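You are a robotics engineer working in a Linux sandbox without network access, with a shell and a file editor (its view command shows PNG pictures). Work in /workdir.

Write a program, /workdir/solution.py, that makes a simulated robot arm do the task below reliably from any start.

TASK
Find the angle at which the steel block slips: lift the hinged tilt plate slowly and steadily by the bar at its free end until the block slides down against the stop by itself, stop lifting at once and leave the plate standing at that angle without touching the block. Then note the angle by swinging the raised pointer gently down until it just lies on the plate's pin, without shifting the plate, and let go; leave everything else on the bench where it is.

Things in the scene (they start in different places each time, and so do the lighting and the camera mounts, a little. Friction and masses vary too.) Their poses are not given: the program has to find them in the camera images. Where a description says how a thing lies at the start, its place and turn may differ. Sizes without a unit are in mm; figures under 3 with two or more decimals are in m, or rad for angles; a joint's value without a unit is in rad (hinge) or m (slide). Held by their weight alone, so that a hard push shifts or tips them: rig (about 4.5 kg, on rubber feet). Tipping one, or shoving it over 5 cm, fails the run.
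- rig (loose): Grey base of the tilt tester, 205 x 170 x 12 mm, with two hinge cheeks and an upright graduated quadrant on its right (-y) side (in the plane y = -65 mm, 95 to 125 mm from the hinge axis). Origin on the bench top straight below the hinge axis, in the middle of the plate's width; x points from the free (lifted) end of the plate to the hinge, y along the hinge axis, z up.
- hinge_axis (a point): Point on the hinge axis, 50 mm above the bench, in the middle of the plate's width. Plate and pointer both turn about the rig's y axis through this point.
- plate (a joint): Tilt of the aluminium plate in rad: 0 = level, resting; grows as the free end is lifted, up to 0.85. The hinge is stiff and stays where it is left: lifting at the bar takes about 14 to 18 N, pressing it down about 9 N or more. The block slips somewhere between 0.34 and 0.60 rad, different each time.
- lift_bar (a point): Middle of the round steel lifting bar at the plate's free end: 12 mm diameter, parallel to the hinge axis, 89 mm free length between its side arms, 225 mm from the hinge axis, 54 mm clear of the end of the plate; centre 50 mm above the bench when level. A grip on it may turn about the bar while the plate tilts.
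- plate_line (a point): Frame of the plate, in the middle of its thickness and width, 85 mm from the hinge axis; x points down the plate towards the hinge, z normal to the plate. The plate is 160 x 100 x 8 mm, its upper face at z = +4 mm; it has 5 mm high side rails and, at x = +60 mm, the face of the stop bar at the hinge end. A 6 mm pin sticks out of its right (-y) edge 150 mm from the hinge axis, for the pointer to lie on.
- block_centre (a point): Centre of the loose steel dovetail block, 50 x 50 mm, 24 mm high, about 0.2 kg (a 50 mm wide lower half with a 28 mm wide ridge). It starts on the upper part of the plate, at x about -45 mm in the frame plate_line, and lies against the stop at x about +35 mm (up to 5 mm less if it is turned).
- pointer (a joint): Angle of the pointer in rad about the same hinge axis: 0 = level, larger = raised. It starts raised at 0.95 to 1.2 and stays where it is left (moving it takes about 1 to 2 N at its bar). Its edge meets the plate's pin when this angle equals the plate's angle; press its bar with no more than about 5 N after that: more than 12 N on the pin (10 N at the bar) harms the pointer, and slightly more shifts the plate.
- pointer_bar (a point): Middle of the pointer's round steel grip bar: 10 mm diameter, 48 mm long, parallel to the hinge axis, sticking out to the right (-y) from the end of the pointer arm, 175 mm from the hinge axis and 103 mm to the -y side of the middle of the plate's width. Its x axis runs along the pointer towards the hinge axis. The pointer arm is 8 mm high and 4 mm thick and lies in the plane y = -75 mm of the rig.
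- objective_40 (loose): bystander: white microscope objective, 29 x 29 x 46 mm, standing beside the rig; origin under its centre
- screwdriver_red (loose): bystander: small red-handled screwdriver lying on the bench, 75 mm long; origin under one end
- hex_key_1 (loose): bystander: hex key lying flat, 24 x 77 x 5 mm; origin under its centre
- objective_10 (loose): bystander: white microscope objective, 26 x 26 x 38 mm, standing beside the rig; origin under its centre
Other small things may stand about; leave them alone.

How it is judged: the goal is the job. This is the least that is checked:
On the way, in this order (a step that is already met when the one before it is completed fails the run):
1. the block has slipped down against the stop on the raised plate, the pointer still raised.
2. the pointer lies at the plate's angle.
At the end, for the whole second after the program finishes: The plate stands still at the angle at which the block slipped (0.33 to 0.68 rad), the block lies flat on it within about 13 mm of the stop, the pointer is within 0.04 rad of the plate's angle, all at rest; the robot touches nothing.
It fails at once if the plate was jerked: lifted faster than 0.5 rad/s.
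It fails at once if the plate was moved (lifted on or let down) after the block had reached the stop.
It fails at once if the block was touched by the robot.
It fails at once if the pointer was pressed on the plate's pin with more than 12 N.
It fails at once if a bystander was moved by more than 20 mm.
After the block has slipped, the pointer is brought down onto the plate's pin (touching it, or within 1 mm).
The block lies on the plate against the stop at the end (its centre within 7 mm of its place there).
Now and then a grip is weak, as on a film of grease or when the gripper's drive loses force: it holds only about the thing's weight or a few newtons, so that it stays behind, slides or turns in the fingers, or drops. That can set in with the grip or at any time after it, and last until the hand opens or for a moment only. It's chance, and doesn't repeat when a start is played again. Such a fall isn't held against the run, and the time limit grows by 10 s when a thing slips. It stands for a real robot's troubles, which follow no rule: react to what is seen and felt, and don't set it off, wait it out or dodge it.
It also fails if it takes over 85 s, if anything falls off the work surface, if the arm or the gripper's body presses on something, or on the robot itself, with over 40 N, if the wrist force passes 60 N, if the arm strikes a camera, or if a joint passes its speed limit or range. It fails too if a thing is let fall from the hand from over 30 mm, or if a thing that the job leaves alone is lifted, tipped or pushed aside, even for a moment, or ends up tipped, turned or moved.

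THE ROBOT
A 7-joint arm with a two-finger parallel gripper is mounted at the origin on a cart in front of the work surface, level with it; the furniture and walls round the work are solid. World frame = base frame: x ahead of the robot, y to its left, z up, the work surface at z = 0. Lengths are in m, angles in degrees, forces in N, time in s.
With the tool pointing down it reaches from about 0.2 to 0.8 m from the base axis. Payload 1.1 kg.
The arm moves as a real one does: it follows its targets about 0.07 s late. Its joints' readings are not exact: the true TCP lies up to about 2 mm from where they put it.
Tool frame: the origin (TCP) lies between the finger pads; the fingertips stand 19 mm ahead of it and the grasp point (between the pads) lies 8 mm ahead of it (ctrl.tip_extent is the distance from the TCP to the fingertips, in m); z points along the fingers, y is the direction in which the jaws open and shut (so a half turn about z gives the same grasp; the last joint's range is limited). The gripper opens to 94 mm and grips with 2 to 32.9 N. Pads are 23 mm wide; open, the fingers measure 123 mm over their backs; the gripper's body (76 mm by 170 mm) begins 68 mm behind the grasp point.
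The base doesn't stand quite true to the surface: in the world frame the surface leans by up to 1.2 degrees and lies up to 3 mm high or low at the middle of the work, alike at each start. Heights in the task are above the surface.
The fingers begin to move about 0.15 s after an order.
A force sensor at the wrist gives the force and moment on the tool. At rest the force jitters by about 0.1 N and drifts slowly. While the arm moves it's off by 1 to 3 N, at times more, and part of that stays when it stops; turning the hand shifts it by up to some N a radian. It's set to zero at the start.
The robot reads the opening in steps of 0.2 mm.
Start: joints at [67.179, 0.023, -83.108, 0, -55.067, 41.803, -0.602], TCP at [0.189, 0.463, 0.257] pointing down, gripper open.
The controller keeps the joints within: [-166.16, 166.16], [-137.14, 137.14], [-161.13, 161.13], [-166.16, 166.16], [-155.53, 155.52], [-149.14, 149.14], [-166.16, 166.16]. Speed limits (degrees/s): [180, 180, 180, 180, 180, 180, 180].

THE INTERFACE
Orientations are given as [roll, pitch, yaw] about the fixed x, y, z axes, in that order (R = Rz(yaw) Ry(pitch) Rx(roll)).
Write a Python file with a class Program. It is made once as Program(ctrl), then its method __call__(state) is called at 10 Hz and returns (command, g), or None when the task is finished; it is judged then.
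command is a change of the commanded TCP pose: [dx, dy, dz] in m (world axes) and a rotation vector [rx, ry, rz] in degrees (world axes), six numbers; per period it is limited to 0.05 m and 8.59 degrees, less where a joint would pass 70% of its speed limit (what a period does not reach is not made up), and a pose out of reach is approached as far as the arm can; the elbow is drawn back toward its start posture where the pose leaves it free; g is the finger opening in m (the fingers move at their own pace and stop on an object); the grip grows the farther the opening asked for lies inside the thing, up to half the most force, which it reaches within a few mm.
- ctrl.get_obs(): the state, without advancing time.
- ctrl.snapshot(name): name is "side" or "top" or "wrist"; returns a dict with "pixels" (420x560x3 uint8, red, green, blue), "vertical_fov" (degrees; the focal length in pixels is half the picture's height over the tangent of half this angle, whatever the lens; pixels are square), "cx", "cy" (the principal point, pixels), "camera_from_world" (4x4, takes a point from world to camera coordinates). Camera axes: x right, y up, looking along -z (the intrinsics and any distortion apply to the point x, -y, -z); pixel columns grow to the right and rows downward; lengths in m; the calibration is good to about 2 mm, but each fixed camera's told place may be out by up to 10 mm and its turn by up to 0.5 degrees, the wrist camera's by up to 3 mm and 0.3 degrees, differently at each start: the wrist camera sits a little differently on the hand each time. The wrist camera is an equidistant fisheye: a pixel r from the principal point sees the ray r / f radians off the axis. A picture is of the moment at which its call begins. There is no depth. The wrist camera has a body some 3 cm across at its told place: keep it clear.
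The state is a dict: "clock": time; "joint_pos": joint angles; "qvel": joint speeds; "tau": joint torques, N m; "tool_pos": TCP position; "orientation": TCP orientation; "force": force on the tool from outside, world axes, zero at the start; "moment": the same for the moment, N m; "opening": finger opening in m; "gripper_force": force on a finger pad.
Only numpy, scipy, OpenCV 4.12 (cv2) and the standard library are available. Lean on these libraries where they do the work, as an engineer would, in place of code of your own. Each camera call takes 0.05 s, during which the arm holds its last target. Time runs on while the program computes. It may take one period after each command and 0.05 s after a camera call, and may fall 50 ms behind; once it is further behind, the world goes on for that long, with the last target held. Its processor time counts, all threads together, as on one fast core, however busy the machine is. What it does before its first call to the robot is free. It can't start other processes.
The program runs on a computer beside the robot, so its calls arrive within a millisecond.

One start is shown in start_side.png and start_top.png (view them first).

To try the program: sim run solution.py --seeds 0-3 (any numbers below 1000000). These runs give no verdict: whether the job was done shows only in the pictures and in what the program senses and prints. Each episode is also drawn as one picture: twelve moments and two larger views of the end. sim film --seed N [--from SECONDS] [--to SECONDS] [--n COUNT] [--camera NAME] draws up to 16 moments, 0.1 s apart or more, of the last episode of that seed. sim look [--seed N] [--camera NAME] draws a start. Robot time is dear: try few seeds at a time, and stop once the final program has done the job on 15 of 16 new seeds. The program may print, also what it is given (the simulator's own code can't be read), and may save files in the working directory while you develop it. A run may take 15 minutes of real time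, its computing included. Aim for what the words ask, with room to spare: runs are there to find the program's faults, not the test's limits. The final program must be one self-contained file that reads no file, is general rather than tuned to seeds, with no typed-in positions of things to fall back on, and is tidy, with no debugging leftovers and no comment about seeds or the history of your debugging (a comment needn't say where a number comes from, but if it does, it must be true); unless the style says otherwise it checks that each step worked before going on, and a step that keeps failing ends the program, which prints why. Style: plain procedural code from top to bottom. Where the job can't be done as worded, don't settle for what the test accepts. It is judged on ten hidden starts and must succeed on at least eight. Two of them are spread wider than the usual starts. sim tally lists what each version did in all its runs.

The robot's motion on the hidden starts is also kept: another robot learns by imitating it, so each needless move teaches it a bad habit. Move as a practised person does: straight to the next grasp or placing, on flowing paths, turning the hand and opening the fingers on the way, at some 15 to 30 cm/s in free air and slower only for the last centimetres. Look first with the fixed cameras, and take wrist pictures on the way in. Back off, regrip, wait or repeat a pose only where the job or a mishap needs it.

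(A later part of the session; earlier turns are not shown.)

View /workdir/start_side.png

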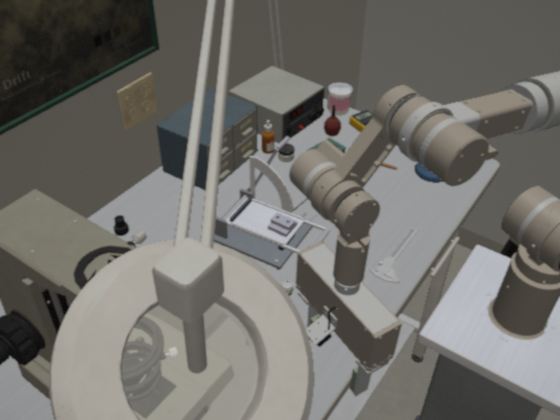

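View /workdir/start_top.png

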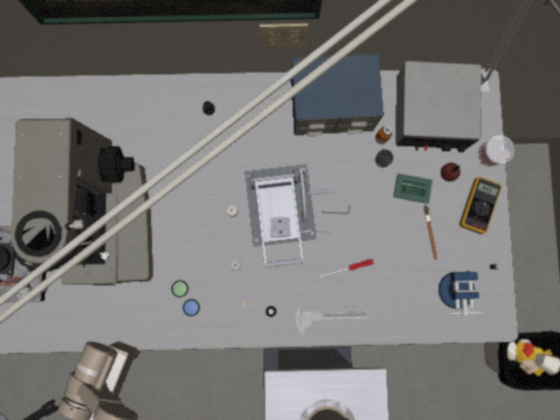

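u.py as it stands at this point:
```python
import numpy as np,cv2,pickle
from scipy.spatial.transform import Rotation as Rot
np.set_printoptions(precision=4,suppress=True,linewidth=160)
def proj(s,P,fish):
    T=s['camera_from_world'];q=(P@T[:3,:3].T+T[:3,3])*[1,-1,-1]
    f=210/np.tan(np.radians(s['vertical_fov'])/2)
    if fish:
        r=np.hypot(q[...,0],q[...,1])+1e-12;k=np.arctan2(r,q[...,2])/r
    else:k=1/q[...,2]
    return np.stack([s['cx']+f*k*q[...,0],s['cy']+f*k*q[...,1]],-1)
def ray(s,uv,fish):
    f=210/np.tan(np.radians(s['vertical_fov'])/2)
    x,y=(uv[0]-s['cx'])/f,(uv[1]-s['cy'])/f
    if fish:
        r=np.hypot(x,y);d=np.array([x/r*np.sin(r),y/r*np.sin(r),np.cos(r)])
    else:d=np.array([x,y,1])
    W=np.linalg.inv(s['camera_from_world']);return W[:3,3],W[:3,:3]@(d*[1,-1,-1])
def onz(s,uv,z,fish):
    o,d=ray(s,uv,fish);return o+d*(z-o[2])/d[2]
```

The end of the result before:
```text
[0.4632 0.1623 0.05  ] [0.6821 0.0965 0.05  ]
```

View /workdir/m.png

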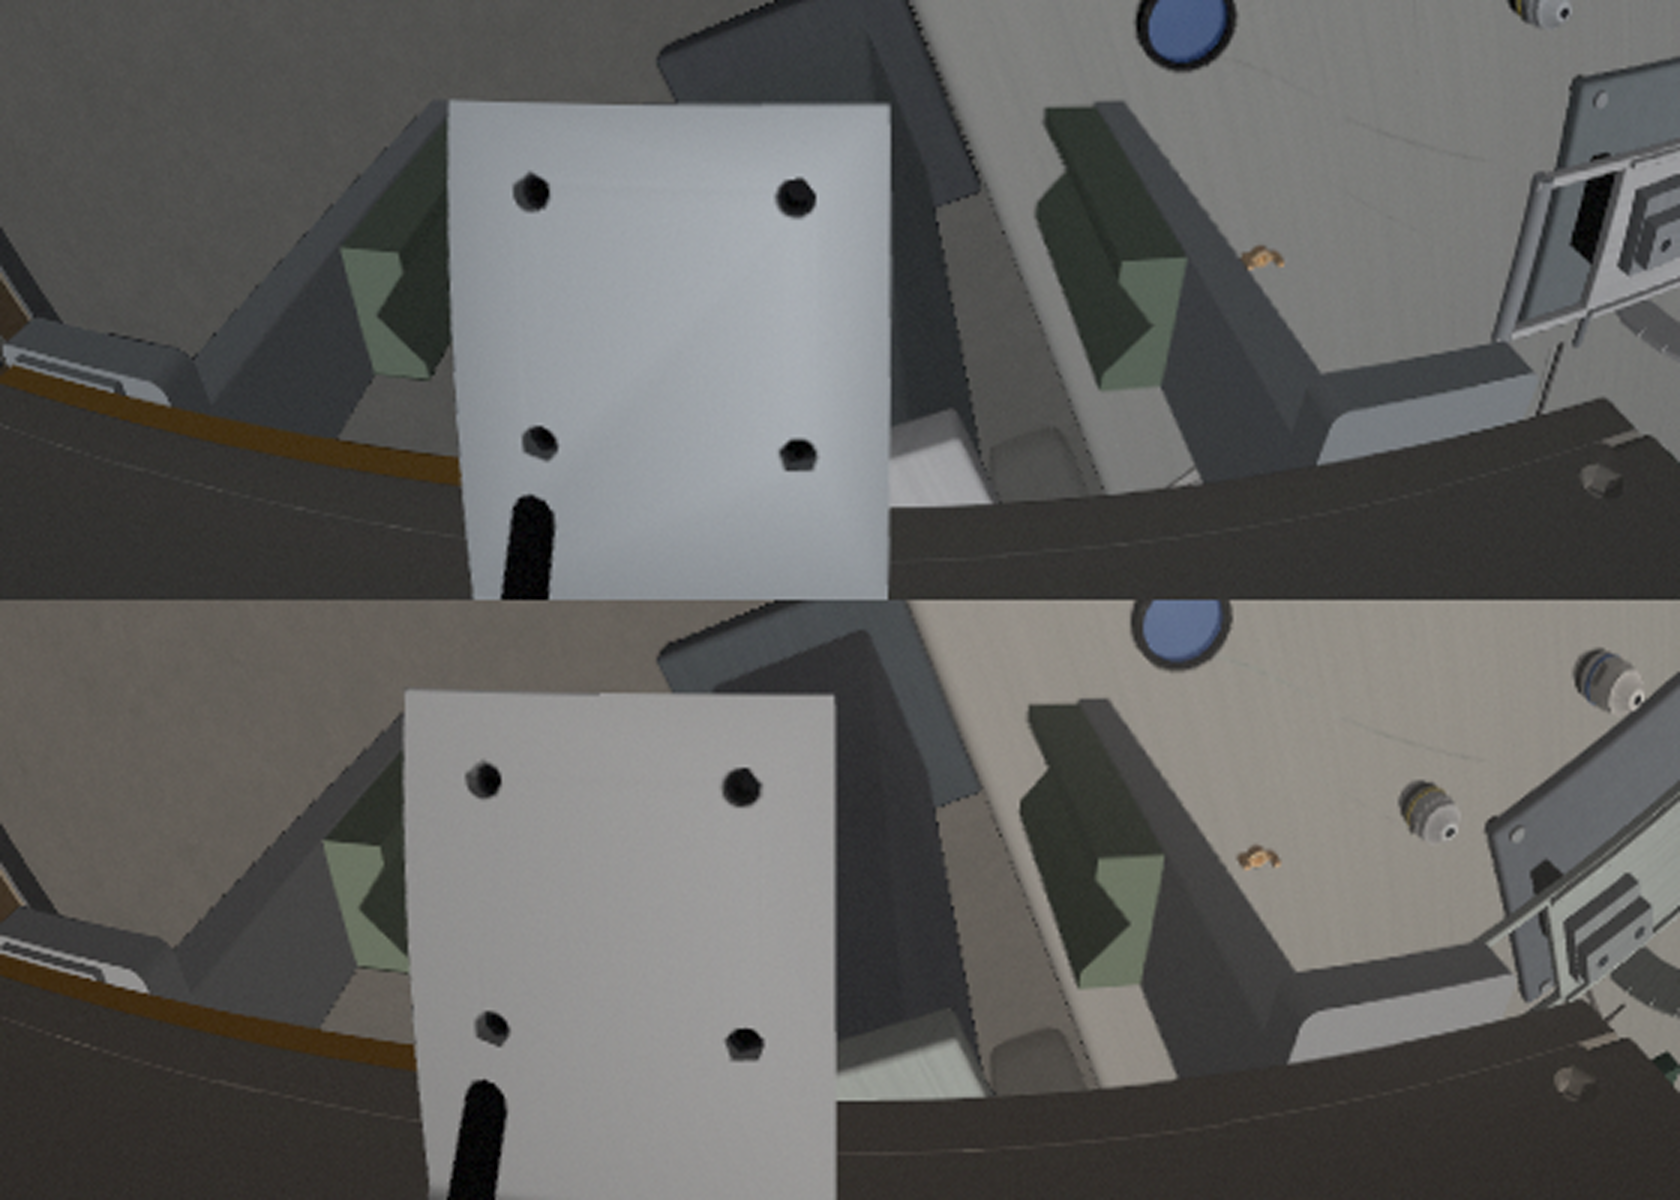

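```bash
cd /workdir; cat > probe1.py <<'E'
import numpy as np,pickle
from scipy.spatial.transform import Rotation as Rot
yaw=-16.7; B=np.array([.463,.162,.05]); Rr=Rot.from_euler('z',yaw,degrees=True)
W=[((-.02,.03,.2),0),((0,0,.15),0),((0,0,.08),0),((0,0,.04),0),((0,0,.25),0),((.08,-.09,.25),0),((.10,-.16,.22),0),((.10,-.03,.22),0)]
class Program:
    def __init__(s,ctrl): s.c=ctrl; s.g=s.run()
    def __call__(s,st):
        s.st=st; return next(s.g,None)
    def run(s):
        p=s.st['tool_pos'].copy(); R=Rot.from_euler('xyz',s.st['orientation'],degrees=True); out=[];log=[]
        for o,dy in W:
            q=B+Rr.apply(o); Q=Rot.from_euler('xyz',[180,0,-90+yaw+dy],degrees=True)
            n=int(np.linalg.norm(q-p)/.018)+3; rv=(Q*R.inv()).as_rotvec(degrees=True)
            u=np.diff(.5-.5*np.cos(np.linspace(0,np.pi,n+1)))
            for k in u:
                yield np.r_[(q-p)*k,rv*k],.04
                log.append(s.st)
            p,R=q,Q
            for k in range(4):
                yield np.zeros(6),.04
                log.append(s.st)
            out.append(dict(wrist=s.c.snapshot('wrist'),side=s.c.snapshot('side'),top=s.c.snapshot('top'),st=s.st))
            print(np.round(s.st['tool_pos']-q,4),np.round(s.st['force'],2),np.round(s.st['joint_pos']),s.st['clock'])
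        pickle.dump((out,log),open('/workdir/d/p1.pkl','wb'))
E
sim run probe1.py --seeds 0; python3 -c "
from u import *
o,l=pickle.load(open('d/p1.pkl','rb'))
I=[k['wrist']['pixels'][...,::-1] for k in o]+[o[3]['side']['pixels'][...,::-1]]
cv2.imwrite('m.png',np.vstack([np.hstack(I[i:i+3]) for i in (0,3,6)]))"
```

View /workdir/m.png

```text
seed 0: ran (13.7 s)
  peaks (forces smoothed over 0.04 s; joint_speed as a share of its limit): {'wrist_N': 0.91, 'joint_speed': 0.2}
  printed:
    [ 0.0004 -0.0004  0.0008] [-0.3   0.27 -0.49] [ 23.  -1. -85.   0. -55.  41. -50.] 2.7
    [ 0.0002 -0.0003  0.0003] [-0.61  0.4  -0.21] [ 19.  -1. -91.   0. -54.  36. -55.] 3.85
    [-0.0001 -0.0005 -0.0004] [-0.51  0.18 -0.18] [ 19.   2. -97.   0. -51.  31. -55.] 5.0
    [-0.0003  0.0004 -0.0001] [-0.13 -0.01 -0.18] [ 19.   4. -99.   0. -49.  28. -55.] 6.05
    [0.0001 0.0005 0.0024] [ 0.05  0.46 -0.34] [ 19.  -2. -79.   0. -57.  45. -55.] 8.0
    [0.0001 0.0001 0.0005] [-0.32  0.16 -0.09] [  5.   3. -76.   0. -55.  47. -68.] 9.45
    [ 0.0002 -0.0008  0.001 ] [-0.16  0.3   0.01] [ -3.   2. -80.   0. -55.  44. -76.] 10.7
    [-0.0001  0.0013  0.0007] [ 0.15  0.17 -0.26] [ 10.  10. -72.   0. -52.  47. -63.] 12.25
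seed 0 drawn, picture: /workdir/pics/film_3_0.png
1 run
```

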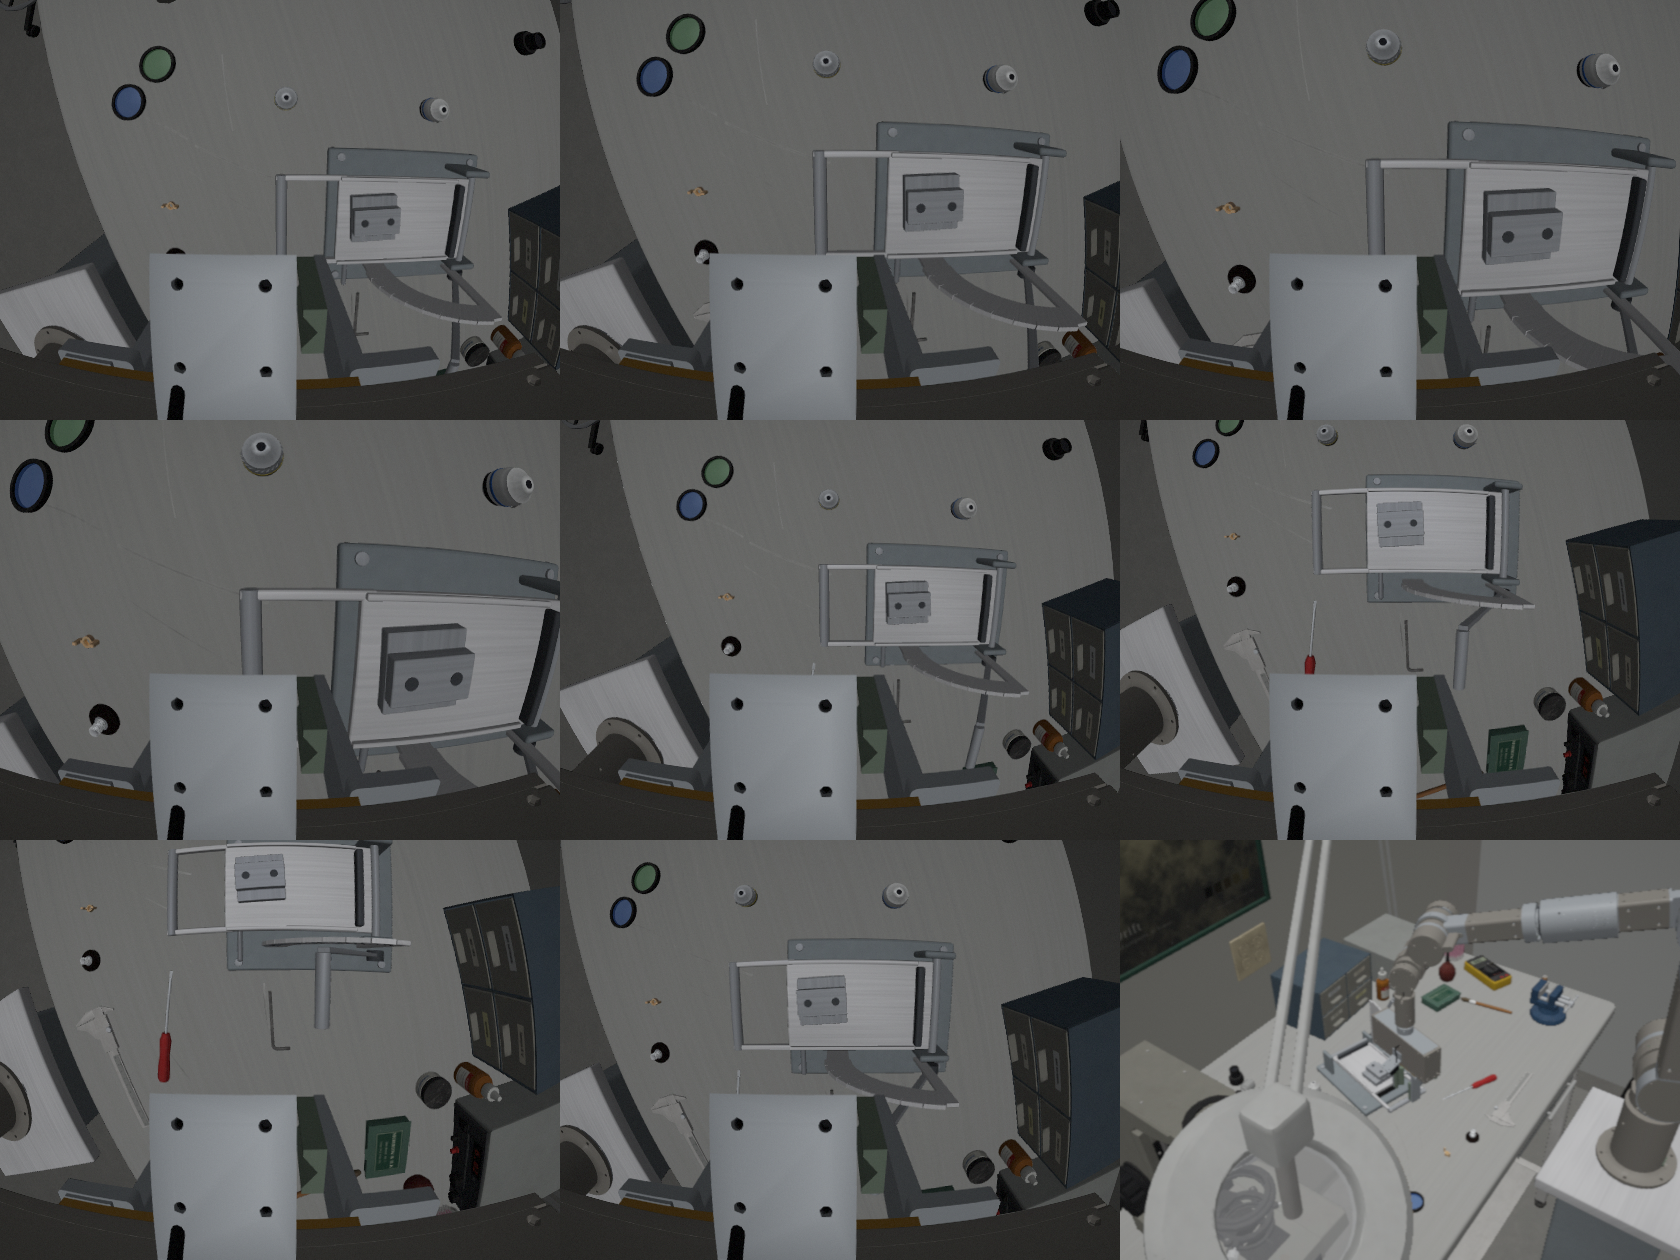

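```bash
cd /workdir; python3 -c "
from u import *
o,l=pickle.load(open('d/p1.pkl','rb'))
def c(i,x,y,w=280,h=210,k=3): return cv2.resize(cv2.convertScaleAbs(o[i]['wrist']['pixels'][y:y+h,x:x+w,::-1],alpha=1.5),None,fx=k,fy=k,interpolation=cv2.INTER_CUBIC)
cv2.imwrite('m.png',np.vstack([np.hstack([c(1,245,110),c(2,280,110)]),np.hstack([c(5,170,50),c(7,160,80)])]))"
```

View /workdir/m.png

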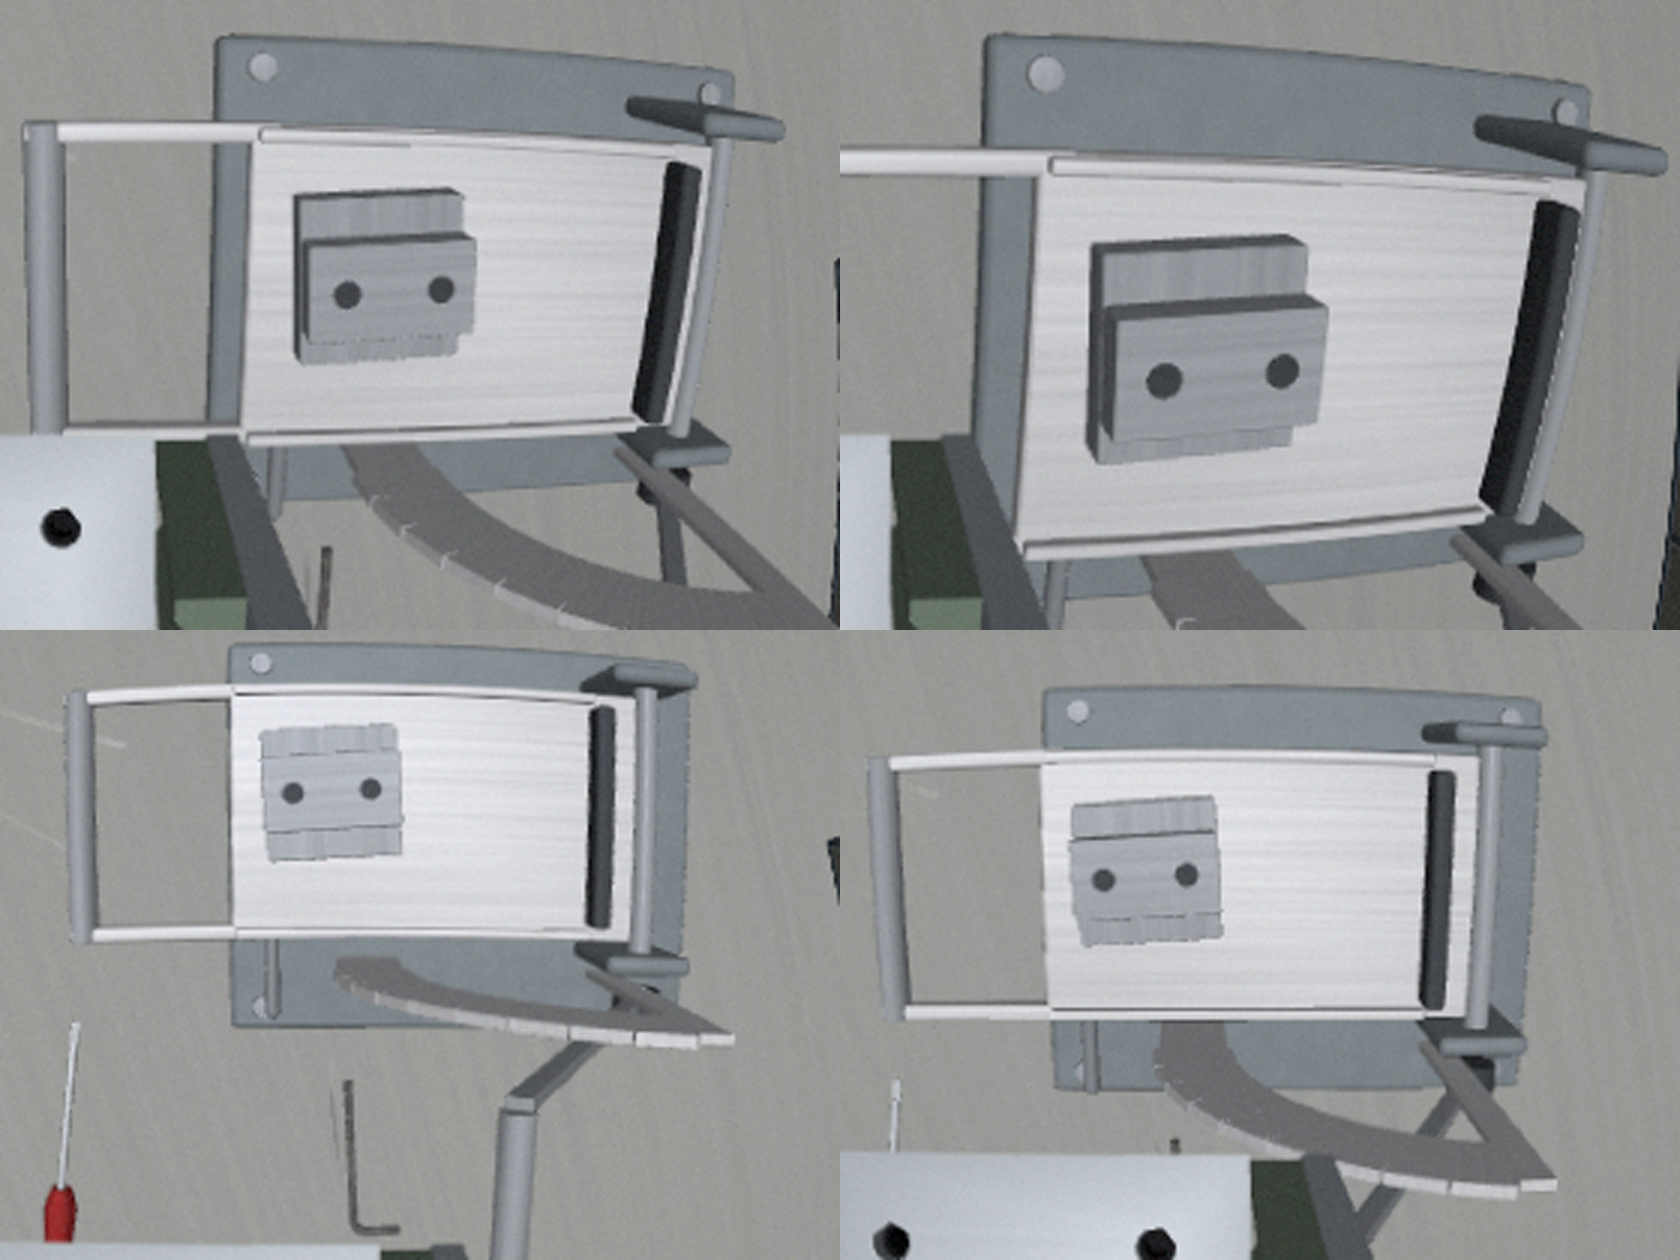

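```bash
cd /workdir; cat > t1.py <<'E'
from u import *
o,l=pickle.load(open('d/p1.pkl','rb'))
V=[(1,245,110,0,0),(2,280,110,840,0),(5,170,50,0,630),(7,160,80,840,630)]
F=dict(h1=[(347,295),(1164,381),(293,793),(1103,880)],h2=[(441,289),(1282,371),(371,789),(1186,875)],
 screw=[(263,67),(1046,74),(261,663),(1078,711)],screw2=[(710,94),(1567,110),None,(1511,716)],
 barL=[(42,122),None,(77,692),(879,758)],barR=[None,None,(85,942),(896,1019)],
 stopL=[(686,165),(1563,207),(603,707),(1442,771)],stopR=[(652,421),(1513,512),(599,927),(1434,1009)],
 bc=[(217,36),(985,34),(230,644),(1043,689)],bcr=[None,None,(233,1026),(1054,1090)],bf=[(734,72),(1590,87),None,(1540,700)],bfr=[None,None,(679,1022),(1517,1086)],
 pin=[(275,517),None,(274,1017),(1092,1092)],hl=[(722,140),(1597,172),(646,688),(1491,746)])
X={}
for n,pts in F.items():
    A=np.zeros((3,3));b=np.zeros(3);rs=[]
    for v,p in zip(V,pts):
        if p is None: continue
        uv=((p[0]-v[3]+.5)/3-.5+v[1],(p[1]-v[4]+.5)/3-.5+v[2]);c,d=ray(o[v[0]]['wrist'],uv,1)
        M=np.eye(3)-np.outer(d,d);A+=M;b+=M@c;rs.append((M,c))
    X[n]=np.linalg.solve(A,b);print(n,X[n],np.array([np.linalg.norm(M@(X[n]-c)) for M,c in rs])*1e3)
b=(X['barL']+X['barR'])/2;d=(X['stopL']+X['stopR'])/2-b;yaw=np.arctan2(d[1],d[0]);R=Rot.from_euler('z',yaw)
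O=b+R.apply([.225,0,-.05]);print(O,np.degrees(yaw))
for n in X:print(n,R.inv().apply(X[n]-O)*1e3)
for k in o:
    st=k['st'];T=np.eye(4);T[:3,:3]=Rot.from_euler('xyz',st['orientation'],degrees=True).as_matrix();T[:3,3]=st['tool_pos']
    M=np.linalg.inv(k['wrist']['camera_from_world']@T);print(M[:3,3],Rot.from_matrix(M[:3,:3]).as_euler('xyz',degrees=True))
for s in l[:32]:print(round(s['clock'],2),s['tool_pos'],s['force'],s['opening'])
E
python3 t1.py
```

```text
h1 [0.5406 0.142  0.0785] [0.2424 0.7502 0.6161 0.4663]
h2 [0.5679 0.1354 0.0782] [0.3404 0.7828 0.7064 0.5114]
screw [0.5432 0.2039 0.016 ] [0.1439 0.8058 0.6287 0.3237]
screw2 [0.7104 0.1554 0.0162] [0.73   0.6786 0.0608]
barL [0.4715 0.2092 0.0535] [0.6858 0.2457 0.4455]
barR [0.4429 0.1126 0.052 ] [0.2706 0.2706]
stopL [0.6651 0.1446 0.0621] [0.5476 0.6768 0.8189 0.3396]
stopR [0.6402 0.0621 0.0655] [0.9439 2.1829 1.491  0.7021]
bc [0.5322 0.2176 0.0091] [0.1731 0.5843 0.4806 0.7333]
bcr [0.4839 0.056  0.0136] [0.2716 0.2716]
bf [0.7267 0.1594 0.0116] [0.1257 0.4491 0.5692]
bfr [0.6752 0.0044 0.026 ] [0.0879 0.0879]
pin [0.5059 0.0596 0.0427] [0.8693 0.6326 0.6026]
hl [0.687  0.148  0.0544] [0.6495 0.0422 0.2574 0.3949]
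[0.6731 0.0974 0.0028] -16.40245603930109
h1 [-139.6483    5.3983   75.6975]
h2 [-111.6172    6.8323   75.4401]
screw [-154.6314   65.5881   13.2254]
screw2 [19.4816 66.204  13.4807]
barL [-224.9374   50.3909   50.7608]
barR [-225.0626  -50.3909   49.2392]
stopL [-20.9739  43.1017  59.3878]
stopR [-21.541  -43.1017  62.7092]
bc [-169.1284   75.5908    6.3612]
bcr [-169.8087  -93.0948   10.8127]
bf [33.938  74.6234  8.8311]
bfr [ 28.3585 -88.5883  23.2585]
pin [-149.7166  -83.479    39.9402]
hl [-0.8745 52.4788 51.5954]
[-0.0744 -0.0112 -0.1343] [163.7346  -0.0492 -89.9096]
[-0.0744 -0.0112 -0.1342] [163.7339  -0.0514 -89.9093]
[-0.0744 -0.0112 -0.1342] [163.7335  -0.0531 -89.9108]
[-0.0744 -0.0112 -0.1342] [163.7333  -0.0532 -89.9099]
[-0.0744 -0.0112 -0.1342] [163.7331  -0.0527 -89.9104]
[-0.0744 -0.0112 -0.1343] [163.7349  -0.0505 -89.9088]
[-0.0744 -0.0112 -0.1343] [163.7364  -0.0513 -89.91  ]
[-0.0744 -0.0112 -0.1342] [163.7348  -0.0523 -89.9121]
0.1 [0.1889 0.4625 0.2567] [-0.0587 -0.0673  0.0419] 0.09405
0.2 [0.19   0.462  0.2574] [-1.0196  1.0383  0.1998] 0.08949599999999999
0.3 [0.1949 0.4583 0.2582] [-0.7318  0.2231  0.4722] 0.071874
0.4 [0.202  0.4503 0.2578] [-1.1139  0.1568  0.6461] 0.051876
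0.5 [0.2115 0.4405 0.2573] [-0.2812  0.2533  0.2595] 0.041381999999999995
0.6 [0.2228 0.4291 0.2571] [-1.0857  0.0639 -0.2586] 0.040194
0.7 [0.2357 0.4161 0.2568] [-1.3464  0.1638 -0.078 ] 0.039996
0.8 [0.2501 0.4016 0.2565] [-0.8786  0.5735 -0.8931] 0.039996
0.9 [0.2658 0.3857 0.2561] [-0.9745 -0.5305 -0.6266] 0.039996
1.0 [0.2826 0.3688 0.2557] [ 0.0784  0.4998 -1.0545] 0.039996
1.1 [0.3001 0.3512 0.2554] [-0.0906  0.1086 -0.5226] 0.039996
1.2 [0.318  0.3331 0.2549] [ 1.0008  1.41   -0.6677] 0.039996
1.3 [0.3359 0.3148 0.2546] [-1.7838 -0.0158 -0.2692] 0.039996
1.4 [0.3526 0.2961 0.2546] [-0.1147  2.0778 -0.9822] 0.039996
1.5 [0.3676 0.2773 0.2534] [ 0.1184  1.2717 -0.2822] 0.039996
1.6 [0.3831 0.2607 0.2519] [-0.0668  1.3245  0.1637] 0.039996
1.7 [0.398  0.2458 0.2516] [-0.3864  0.1243 -0.2515] 0.039996
1.8 [0.4114 0.2323 0.2512] [-0.8746  0.5614 -0.4761] 0.039996
1.9 [0.423  0.2206 0.2509] [ 0.4328 -0.2225 -0.1707] 0.039996
2.0 [0.4328 0.2108 0.2508] [-0.2067 -0.0743 -0.2224] 0.039996
2.1 [0.4417 0.2038 0.251 ] [-0.467   0.1245  0.3677] 0.039996
2.2 [0.448  0.1989 0.2509] [-0.8291 -0.0614 -0.0355] 0.039996
2.3 [0.4514 0.1964 0.2507] [-0.5295  0.7003  0.129 ] 0.039996
2.4 [0.4525 0.1959 0.2506] [-0.4052  0.2062 -0.5403] 0.039996
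2.5 [0.4526 0.1959 0.2507] [-0.5451  0.137  -0.3612] 0.039996
2.6 [0.4528 0.196  0.2508] [-0.4104  0.1217 -0.3561] 0.039996
2.7 [0.4528 0.196  0.2508] [-0.3015  0.2694 -0.4929] 0.039996
2.95 [0.453  0.1965 0.2508] [-0.1554  0.3791 -0.0758] 0.039996
3.05 [0.4563 0.1943 0.2487] [ 0.2208 -0.0563  1.3211] 0.039996
3.15 [0.4581 0.1868 0.2375] [ 0.0766  0.3192 -0.3373] 0.039996
3.25 [0.4596 0.1771 0.2229] [-0.1032 -0.281   0.3688] 0.039996
3.35 [0.4612 0.1684 0.2099] [-0.7607 -1.322  -0.2444] 0.039996
```

```bash
cd /workdir; cat > vis.py <<'E'
import cv2
import numpy as np
from scipy.optimize import least_squares
from scipy.spatial.transform import Rotation

cv2.setNumThreads(1)

# ---------------------------------------------------------------- the rig's shape
HINGE = np.array([0.0, 0.0, 0.050])
LIFT_BAR = np.array([-0.225, 0.0, 0.0])         # plate frame, origin on the hinge axis
POINTER_BAR = np.array([-0.175, -0.103, 0.0])   # pointer frame, origin on the hinge axis
BLOCK_AT_STOP = -0.050                          # x of the block's centre, plate frame
BLOCK_TOP = 0.028
HOLE_PITCH = 0.028                              # the two dark holes in the block's ridge

# The rig's state is one vector: its pose on the bench and its two hinge angles.
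X, Y, Z, ROLL, PITCH, YAW, PLATE, POINTER = range(8)
BASE = None

# Outlines of rounded boxes, in mm: part, low corner, high corner, rounding, the axis that the
# outline runs along, the sides used, and contrast (+1 lighter than around it, -1 darker, 0 either).
OUTLINES = [
    (BASE, (-160, -95, -50), (-30, 75, -38), 2, 0, (-1, 1), -1),     # base, long sides
    (BASE, (-170, -42, -50), (35, 70, -38), 2, 1, (-1, 1), -1),      # base, ends
    (PLATE, (-160, -50, -4), (-35, 50, 9), 1, 0, (-1, 1), 1),        # plate with its rails
    (PLATE, (-165, -42, 3), (-100, 42, 4), 0, 1, (-1,), 1),          # plate, free end
    (PLATE, (-25, -38, 4), (-17, 38, 14), 0, 1, (-1, 1), -1),        # stop
    (PLATE, (-215, 44.5, -4), (-175, 50.5, 4), 1, 0, (-1, 1), 1),    # side arms
    (PLATE, (-215, -50.5, -4), (-175, -44.5, 4), 1, 0, (-1, 1), 1),
    (PLATE, (-231, -42, -6), (-219, 42, 6), 6, 1, (-1, 1), 0),       # lift bar
    (POINTER, (-180, -125, -5), (-170, -81, 5), 5, 1, (-1, 1), 0),   # pointer bar
    (POINTER, (-170, -77, -4), (-128, -73, 4), 0, 0, (-1, 1), 0),    # pointer arm
]

# Where the hand itself fills the wrist picture (openings up to OPEN), with a margin.
HAND_MASK = cv2.fillPoly(np.zeros((420, 560), np.uint8), [np.array(
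    [(0, 330), (118, 330), (118, 241), (332, 241), (385, 340), (450, 335), (560, 335),
     (560, 420), (0, 420)])], 1)


def part_frame(rig, part):
    """Rotation and origin, in the world, of a part of the rig; the origin is on the hinge axis."""
    turn = Rotation.from_euler("xyz", rig[ROLL:YAW + 1]).as_matrix()
    origin = rig[:3] + turn @ HINGE
    if part is not BASE:
        c, s = np.cos(rig[part]), np.sin(rig[part])
        turn = turn @ np.array([[c, 0, s], [0, 1, 0], [-s, 0, c]])
    return turn, origin


def to_world(rig, part, points):
    turn, origin = part_frame(rig, part)
    return points @ turn.T + origin


# ---------------------------------------------------------------- seeing
def take_picture(ctrl, name):
    view = dict(ctrl.snapshot(name))
    view["fisheye"] = name == "wrist"
    view["focal"] = len(view["pixels"]) / 2 / np.tan(np.radians(view["vertical_fov"]) / 2)
    view["place"] = np.linalg.inv(view["camera_from_world"])[:3, 3]
    view["log"] = cv2.GaussianBlur(np.log(view["pixels"].astype(np.float32) + 20), (0, 0), 0.7)
    return view


def project(view, points):
    pose = view["camera_from_world"]
    p = (points @ pose[:3, :3].T + pose[:3, 3]) * (1, -1, -1)
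    if view["fisheye"]:
        r = np.hypot(p[..., 0], p[..., 1]) + 1e-12
        scale = np.arctan2(r, p[..., 2]) / r
    else:
        scale = 1 / p[..., 2]
    return p[..., :2] * (view["focal"] * scale)[..., None] + (view["cx"] - 0.5, view["cy"] - 0.5)


def sample(view, pixels):
    """Log colours at a 2-D array of pixel places; NaN outside the picture and on the hand."""
    pixels = pixels.astype(np.float32)
    colours = cv2.remap(view["log"], pixels, None, cv2.INTER_LINEAR, borderValue=(np.nan,) * 3)
    if view["fisheye"]:
        colours[cv2.remap(HAND_MASK, pixels, None, cv2.INTER_NEAREST) > 0] = np.nan
    return colours


def outline_points(view, rig, part):
    """Points on a part's outlines as this view sees them: part-frame points, outward picture
    normals and contrasts."""
    turn, origin = part_frame(rig, part)
    eye = (view["place"] - origin) @ turn
    points, alongs, outwards, contrasts = [], [], [], []
    for owner, low, high, rounding, axis, sides, contrast in OUTLINES:
        if owner != part:
            continue
        low, high, rounding = np.array(low) / 1e3, np.array(high) / 1e3, rounding / 1e3
        along, across = np.eye(3)[axis], np.eye(3)[1 - axis]
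        half, centre = (high - low) / 2, (high + low) / 2
        steps = np.linspace(-half[axis], half[axis], int(half[axis] / 0.003) + 2)
        for side in sides:
            rim = centre + side * across * (half - rounding)
            outward = np.cross(along, eye - rim)
            outward *= side * np.sign(outward @ across) / np.linalg.norm(outward)
            rim = centre + np.sign(outward) * (half - rounding) * (1 - along) + rounding * outward
            points.append(rim + steps[:, None] * along)
            alongs += [along] * len(steps)
            outwards += [outward] * len(steps)
            contrasts += [contrast] * len(steps)
    points = np.vstack(points)
    here, ahead, beside = (project(view, (points + 1e-3 * np.array(d)) @ turn.T + origin)
                           for d in (0, alongs, outwards))
    normals = (ahead - here)[:, ::-1] * (1, -1)
    normals *= (np.sign(np.sum(normals * (beside - here), 1)) / np.linalg.norm(normals, axis=1))[:, None]
    return points, normals, np.array(contrasts)


def edge_strength(view, pixels, normals, contrasts):
    """How well the picture at pixels (points x trials x 2) shows each expected edge."""
    step = normals[:, None]
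    change = sample(view, pixels - step) - sample(view, pixels + step)
    lighter = change.mean(2) * contrasts[:, None]
    return np.where(contrasts[:, None] == 0, np.sqrt(np.mean(change ** 2, 2)), lighter)


def best_match(view, rigs, parts):
    """Of a list of similar rig states, the one whose outlines fit the picture best."""
    score = np.zeros(len(rigs))
    for part in parts:
        points, normals, contrasts = outline_points(view, rigs[len(rigs) // 2], part)
        pixels = project(view, np.stack([to_world(rig, part, points) for rig in rigs], 1))
        score += np.nansum(np.clip(edge_strength(view, pixels, normals, contrasts), -0.1, 0.15), 0)
    return rigs[np.argmax(score)]


def find_edges(view, rig, parts, reach):
    """Look for each outline point up to reach pixels across its outline."""
    found = []
    offsets = np.arange(-reach, reach + 0.1, 0.25)
    for part in parts:
        points, normals, contrasts = outline_points(view, rig, part)
        pixels = project(view, to_world(rig, part, points))[:, None] + offsets[:, None] * normals[:, None]
        strength = edge_strength(view, pixels, normals, contrasts)
        seen = ~np.isnan(strength).any(1)
        strength = np.nan_to_num(strength)
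        peak = np.zeros_like(strength)
        inner = strength[:, 1:-1]
        peak[:, 1:-1] = inner * ((inner >= strength[:, :-2]) & (inner >= strength[:, 2:]))
        best = np.argmax(peak * np.exp(-0.7 * (offsets / reach) ** 2), 1)
        rows = np.arange(len(points))
        good = seen & (peak[rows, best] > 0.025)
        found.append((view, part, points[good], normals[good], pixels[rows, best][good]))
    return found


def edge_errors(rig, edges):
    return np.concatenate([np.sum((project(view, to_world(rig, part, points)) - pixels) * normals, 1)
                           for view, part, points, normals, pixels in edges])


def fit_rig(view, start, parts, prior, spread, earlier=(), reaches=(5, 2.5)):
    """Fit the rig's state to the edges in view and to earlier ones. spread is the doubt about each
    entry of prior (0: known). Returns the state, this view's edges and how many of them agree."""
    rig, spread = start.copy(), np.array(spread)
    free = spread > 0

    def residuals(scaled):
        rig[free] = prior[free] + scaled * spread[free]
        errors = edge_errors(rig, edges + list(earlier)) / 0.7
        return np.r_[0.5 * np.sign(errors) * np.sqrt(np.log1p(errors ** 2)), scaled]

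    for reach in reaches:
        edges = find_edges(view, rig, parts, reach)
        fit = least_squares(residuals, (rig - prior)[free] / spread[free], max_nfev=6, ftol=1e-3)
        residuals(fit.x)
    return rig, edges, int(np.sum(np.abs(edge_errors(rig, edges)) < 1))


def find_rig(view):
    """Find the rig in the top picture: a light plate with a black stop on a darker base."""
    cell = 0.004
    xs, ys = np.arange(0.15, 1.0, cell), np.arange(-0.55, 0.55, cell)
    grid = np.stack(np.meshgrid(xs, ys, [HINGE[2]], indexing="ij"), -1)[:, :, 0]
    bench = np.nan_to_num(sample(view, project(view, grid)).mean(2), nan=4.0)
    pattern = np.zeros((280, 280), np.float32)      # 1 mm cells about the rig's point (-0.09, 0)
    for x0, x1, y0, y1, shade in [(-163, 42, -95, 75, -0.25), (-165, -5, -50, 50, 0.25),
                                  (-25, -16, -43, 43, -0.8), (-155, -105, -25, 25, 0.0)]:
        pattern[230 + x0:230 + x1, 140 + y0:140 + y1] = shade
    best_score, rig = -1.0, np.zeros(8)
    for yaw in np.arange(-60, 61, 4.0):
        turned = cv2.warpAffine(pattern, cv2.getRotationMatrix2D((139.5, 139.5), yaw, 1), (280, 280))
        scores = cv2.matchTemplate(bench, cv2.resize(turned, (70, 70), interpolation=cv2.INTER_AREA),
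                                   cv2.TM_CCOEFF_NORMED)
        _, score, _, (col, row) = cv2.minMaxLoc(scores)
        if score > best_score:
            best_score, rig[YAW] = score, np.radians(yaw)
            rig[X] = xs[row] + 34.5 * cell + 0.09 * np.cos(rig[YAW])
            rig[Y] = ys[col] + 34.5 * cell + 0.09 * np.sin(rig[YAW])
    return rig, best_score


def find_block(view, rig):
    """The block's x on the plate, from the two holes in its ridge; None if they are not seen."""
    xs, ys = np.arange(-0.175, -0.015, 0.001), np.arange(-0.04, 0.0405, 0.001)
    grid = np.stack(np.meshgrid(xs, ys, [BLOCK_TOP], indexing="ij"), -1)[:, :, 0]
    top = sample(view, project(view, to_world(rig, PLATE, grid))).mean(2)
    top = cv2.GaussianBlur(np.nan_to_num(top, nan=0.0), (0, 0), 1.2)
    ring = cv2.circle(np.zeros((15, 15), np.uint8), (7, 7), 7, 1)
    hole = cv2.erode(top, ring) - top               # darker than all of a ring around it
    pitch = round(HOLE_PITCH * 1e3)
    pair = np.minimum(hole[:-pitch], cv2.dilate(hole, np.ones((5, 17)))[pitch:])
    pair = np.where(pair > 0.1, pair + hole[:-pitch], 0)
    _, score, _, (_, row) = cv2.minMaxLoc(pair)
    return xs[row] + HOLE_PITCH / 2 if score > 0 else None
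E
cat > dv.py <<'E'
from u import pickle,np,cv2
class Fake:
    def __init__(s,d):s.d=d
    def snapshot(s,n):return s.d
def mk(V,d,n='wrist'): return V.take_picture(Fake(d),n)
def draw(V,v,rig,parts,edges=None,k=2):
    im=cv2.resize(cv2.convertScaleAbs(v['pixels'][...,::-1],alpha=1.3),None,fx=k,fy=k,interpolation=cv2.INTER_CUBIC)
    for p in parts:
        P,_,_=V.outline_points(v,rig,p)
        for q in V.project(v,V.to_world(rig,p,P)): 
            if abs(q).max()<2000: cv2.circle(im,tuple(np.round((q+.5)*k-.5).astype(int).tolist()),1,(0,0,255),-1)
    return im
def per_outline(V,rig,edges):
    out={}
    for e in edges:
        v,part,P,N,Q=e; err=-V.edge_errors(rig,[e]); W=V.to_world(rig,part,P); sc=np.linalg.norm(W-v['place'],axis=1)/v['focal']*1e3
        for i,(o,lo,hi,r,ax,sides,c) in enumerate(V.OUTLINES):
            if o!=part: continue
            m=((P*1e3>=np.array(lo)-.01)&(P*1e3<=np.array(hi)+.01)).all(1)
            for s in sides:
                mm=m&(s*(P[:,1-ax]*1e3-(lo[1-ax]+hi[1-ax])/2)>0)
                out.setdefault((i,s),[]).extend((err*sc)[mm])
    return out
E
cat > t2.py <<'E'
from dv import *
import vis as V,time
o,l=pickle.load(open('d/p1.pkl','rb'));d=pickle.load(open('d/s0_0.pkl','rb'))
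top=mk(V,d['top'],'top');t=time.time();rig,s=V.find_rig(top);print(rig,s,time.time()-t)
rig,e,n=V.fit_rig(top,rig,(None,6),rig,[.02,.02,0,0,0,.1,0,0],reaches=(3,2));print(rig,n)
def var(r,i,vals):
    R=np.tile(r,(len(vals),1));R[:,i]=vals;return R
rig=V.best_match(top,var(rig,7,np.arange(.9,1.26,.005)),(7,));print(rig)
ims=[draw(V,top,rig,(None,6,7),k=4)[420:1260,560:1680]]
prior=rig.copy();E=[]
vs=[mk(V,k['wrist']) for k in o]
g=np.arange(-.024,.025,.002);t=time.time()
rig=V.best_match(vs[0],[rig+[a,b,0,0,0,0,0,0] for a in g for b in g],(None,6));print(rig,time.time()-t)
for i in (0,1,2,3,4,5,7):
    t=time.time();rig,e,n=V.fit_rig(vs[i],rig,(None,6),prior,[.02,.02,.005,.012,.012,.05,0,0],E);E+=e;print(rig,n,time.time()-t,V.find_block(vs[i],rig))
for k,x in per_outline(V,rig,E).items():print(k,len(x),np.round(np.percentile(x,[25,50,75]),2))
for i in(4,5,6):
    r=V.best_match(vs[i],var(rig,7,np.arange(.9,1.26,.005)),(7,));r,e,n=V.fit_rig(vs[i],r,(7,),r,[0]*7+[.05]);print(r[7],n)
ims+=[draw(V,vs[i],r,(None,6,7)) for i in (1,2,5)]
cv2.imwrite('m.png',np.vstack([np.hstack(ims[:2]),np.hstack(ims[2:])]))
E
python3 t2.py
```

View /workdir/m.png

```text
[ 0.6785  0.0992  0.      0.      0.     -0.2793  0.      0.    ] 0.8152768611907959 0.03457379341125488
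[ 0.6777  0.0978  0.      0.      0.     -0.299   0.      0.    ] 193
[ 0.6777  0.0978  0.      0.      0.     -0.299   0.      1.1   ]
[ 0.6737  0.0958  0.      0.      0.     -0.299   0.      1.1   ] 0.03690671920776367
[ 0.674   0.0974  0.0006  0.0046  0.0007 -0.287   0.      1.1   ] 160 0.011381387710571289 -0.12599999999999995
[ 0.6739  0.0976  0.0005  0.0073  0.0045 -0.288   0.      1.1   ] 146 0.012581110000610352 -0.12599999999999995
[ 0.6741  0.0978  0.0004  0.009   0.0045 -0.2883  0.      1.1   ] 132 0.015604019165039062 -0.12599999999999995
[ 0.6742  0.0979  0.0003  0.0143  0.0043 -0.2886  0.      1.1   ] 97 0.018880367279052734 -0.12599999999999995
[ 0.6741  0.0978  0.0003  0.0172  0.0059 -0.2884  0.      1.1   ] 165 0.022675752639770508 -0.12699999999999995
[ 0.674   0.0976  0.0001  0.0181  0.0056 -0.2881  0.      1.1   ] 147 0.022666215896606445 -0.12699999999999995
[ 0.674   0.0975  0.      0.017   0.005  -0.288   0.      1.1   ] 169 0.022282838821411133 -0.12699999999999995
(0, -1) 89 [0.06 1.09 1.73]
(0, 1) 161 [-0.38  0.07  0.53]
(1, -1) 110 [0.08 0.57 1.01]
(1, 1) 112 [-0.64  0.04  0.64]
(2, -1) 143 [-1.05 -0.56 -0.06]
(2, 1) 98 [-1.91 -1.38 -0.81]
(3, -1) 94 [-0.44 -0.29 -0.01]
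(4, -1) 98 [-0.18  0.07  0.31]
(4, 1) 95 [-0.53 -0.16  0.34]
(5, -1) 56 [-1.48 -0.97 -0.6 ]
(5, 1) 56 [-1.45 -1.07 -0.71]
(6, -1) 24 [-0.3  -0.2  -0.17]
(6, 1) 15 [-2.63 -2.34 -1.89]
(7, -1) 89 [-1.43  0.55  0.86]
(7, 1) 89 [-0.2   0.13  0.35]
1.0809039887666154 28
1.0820177182117106 29
1.0818396026506951 34
```

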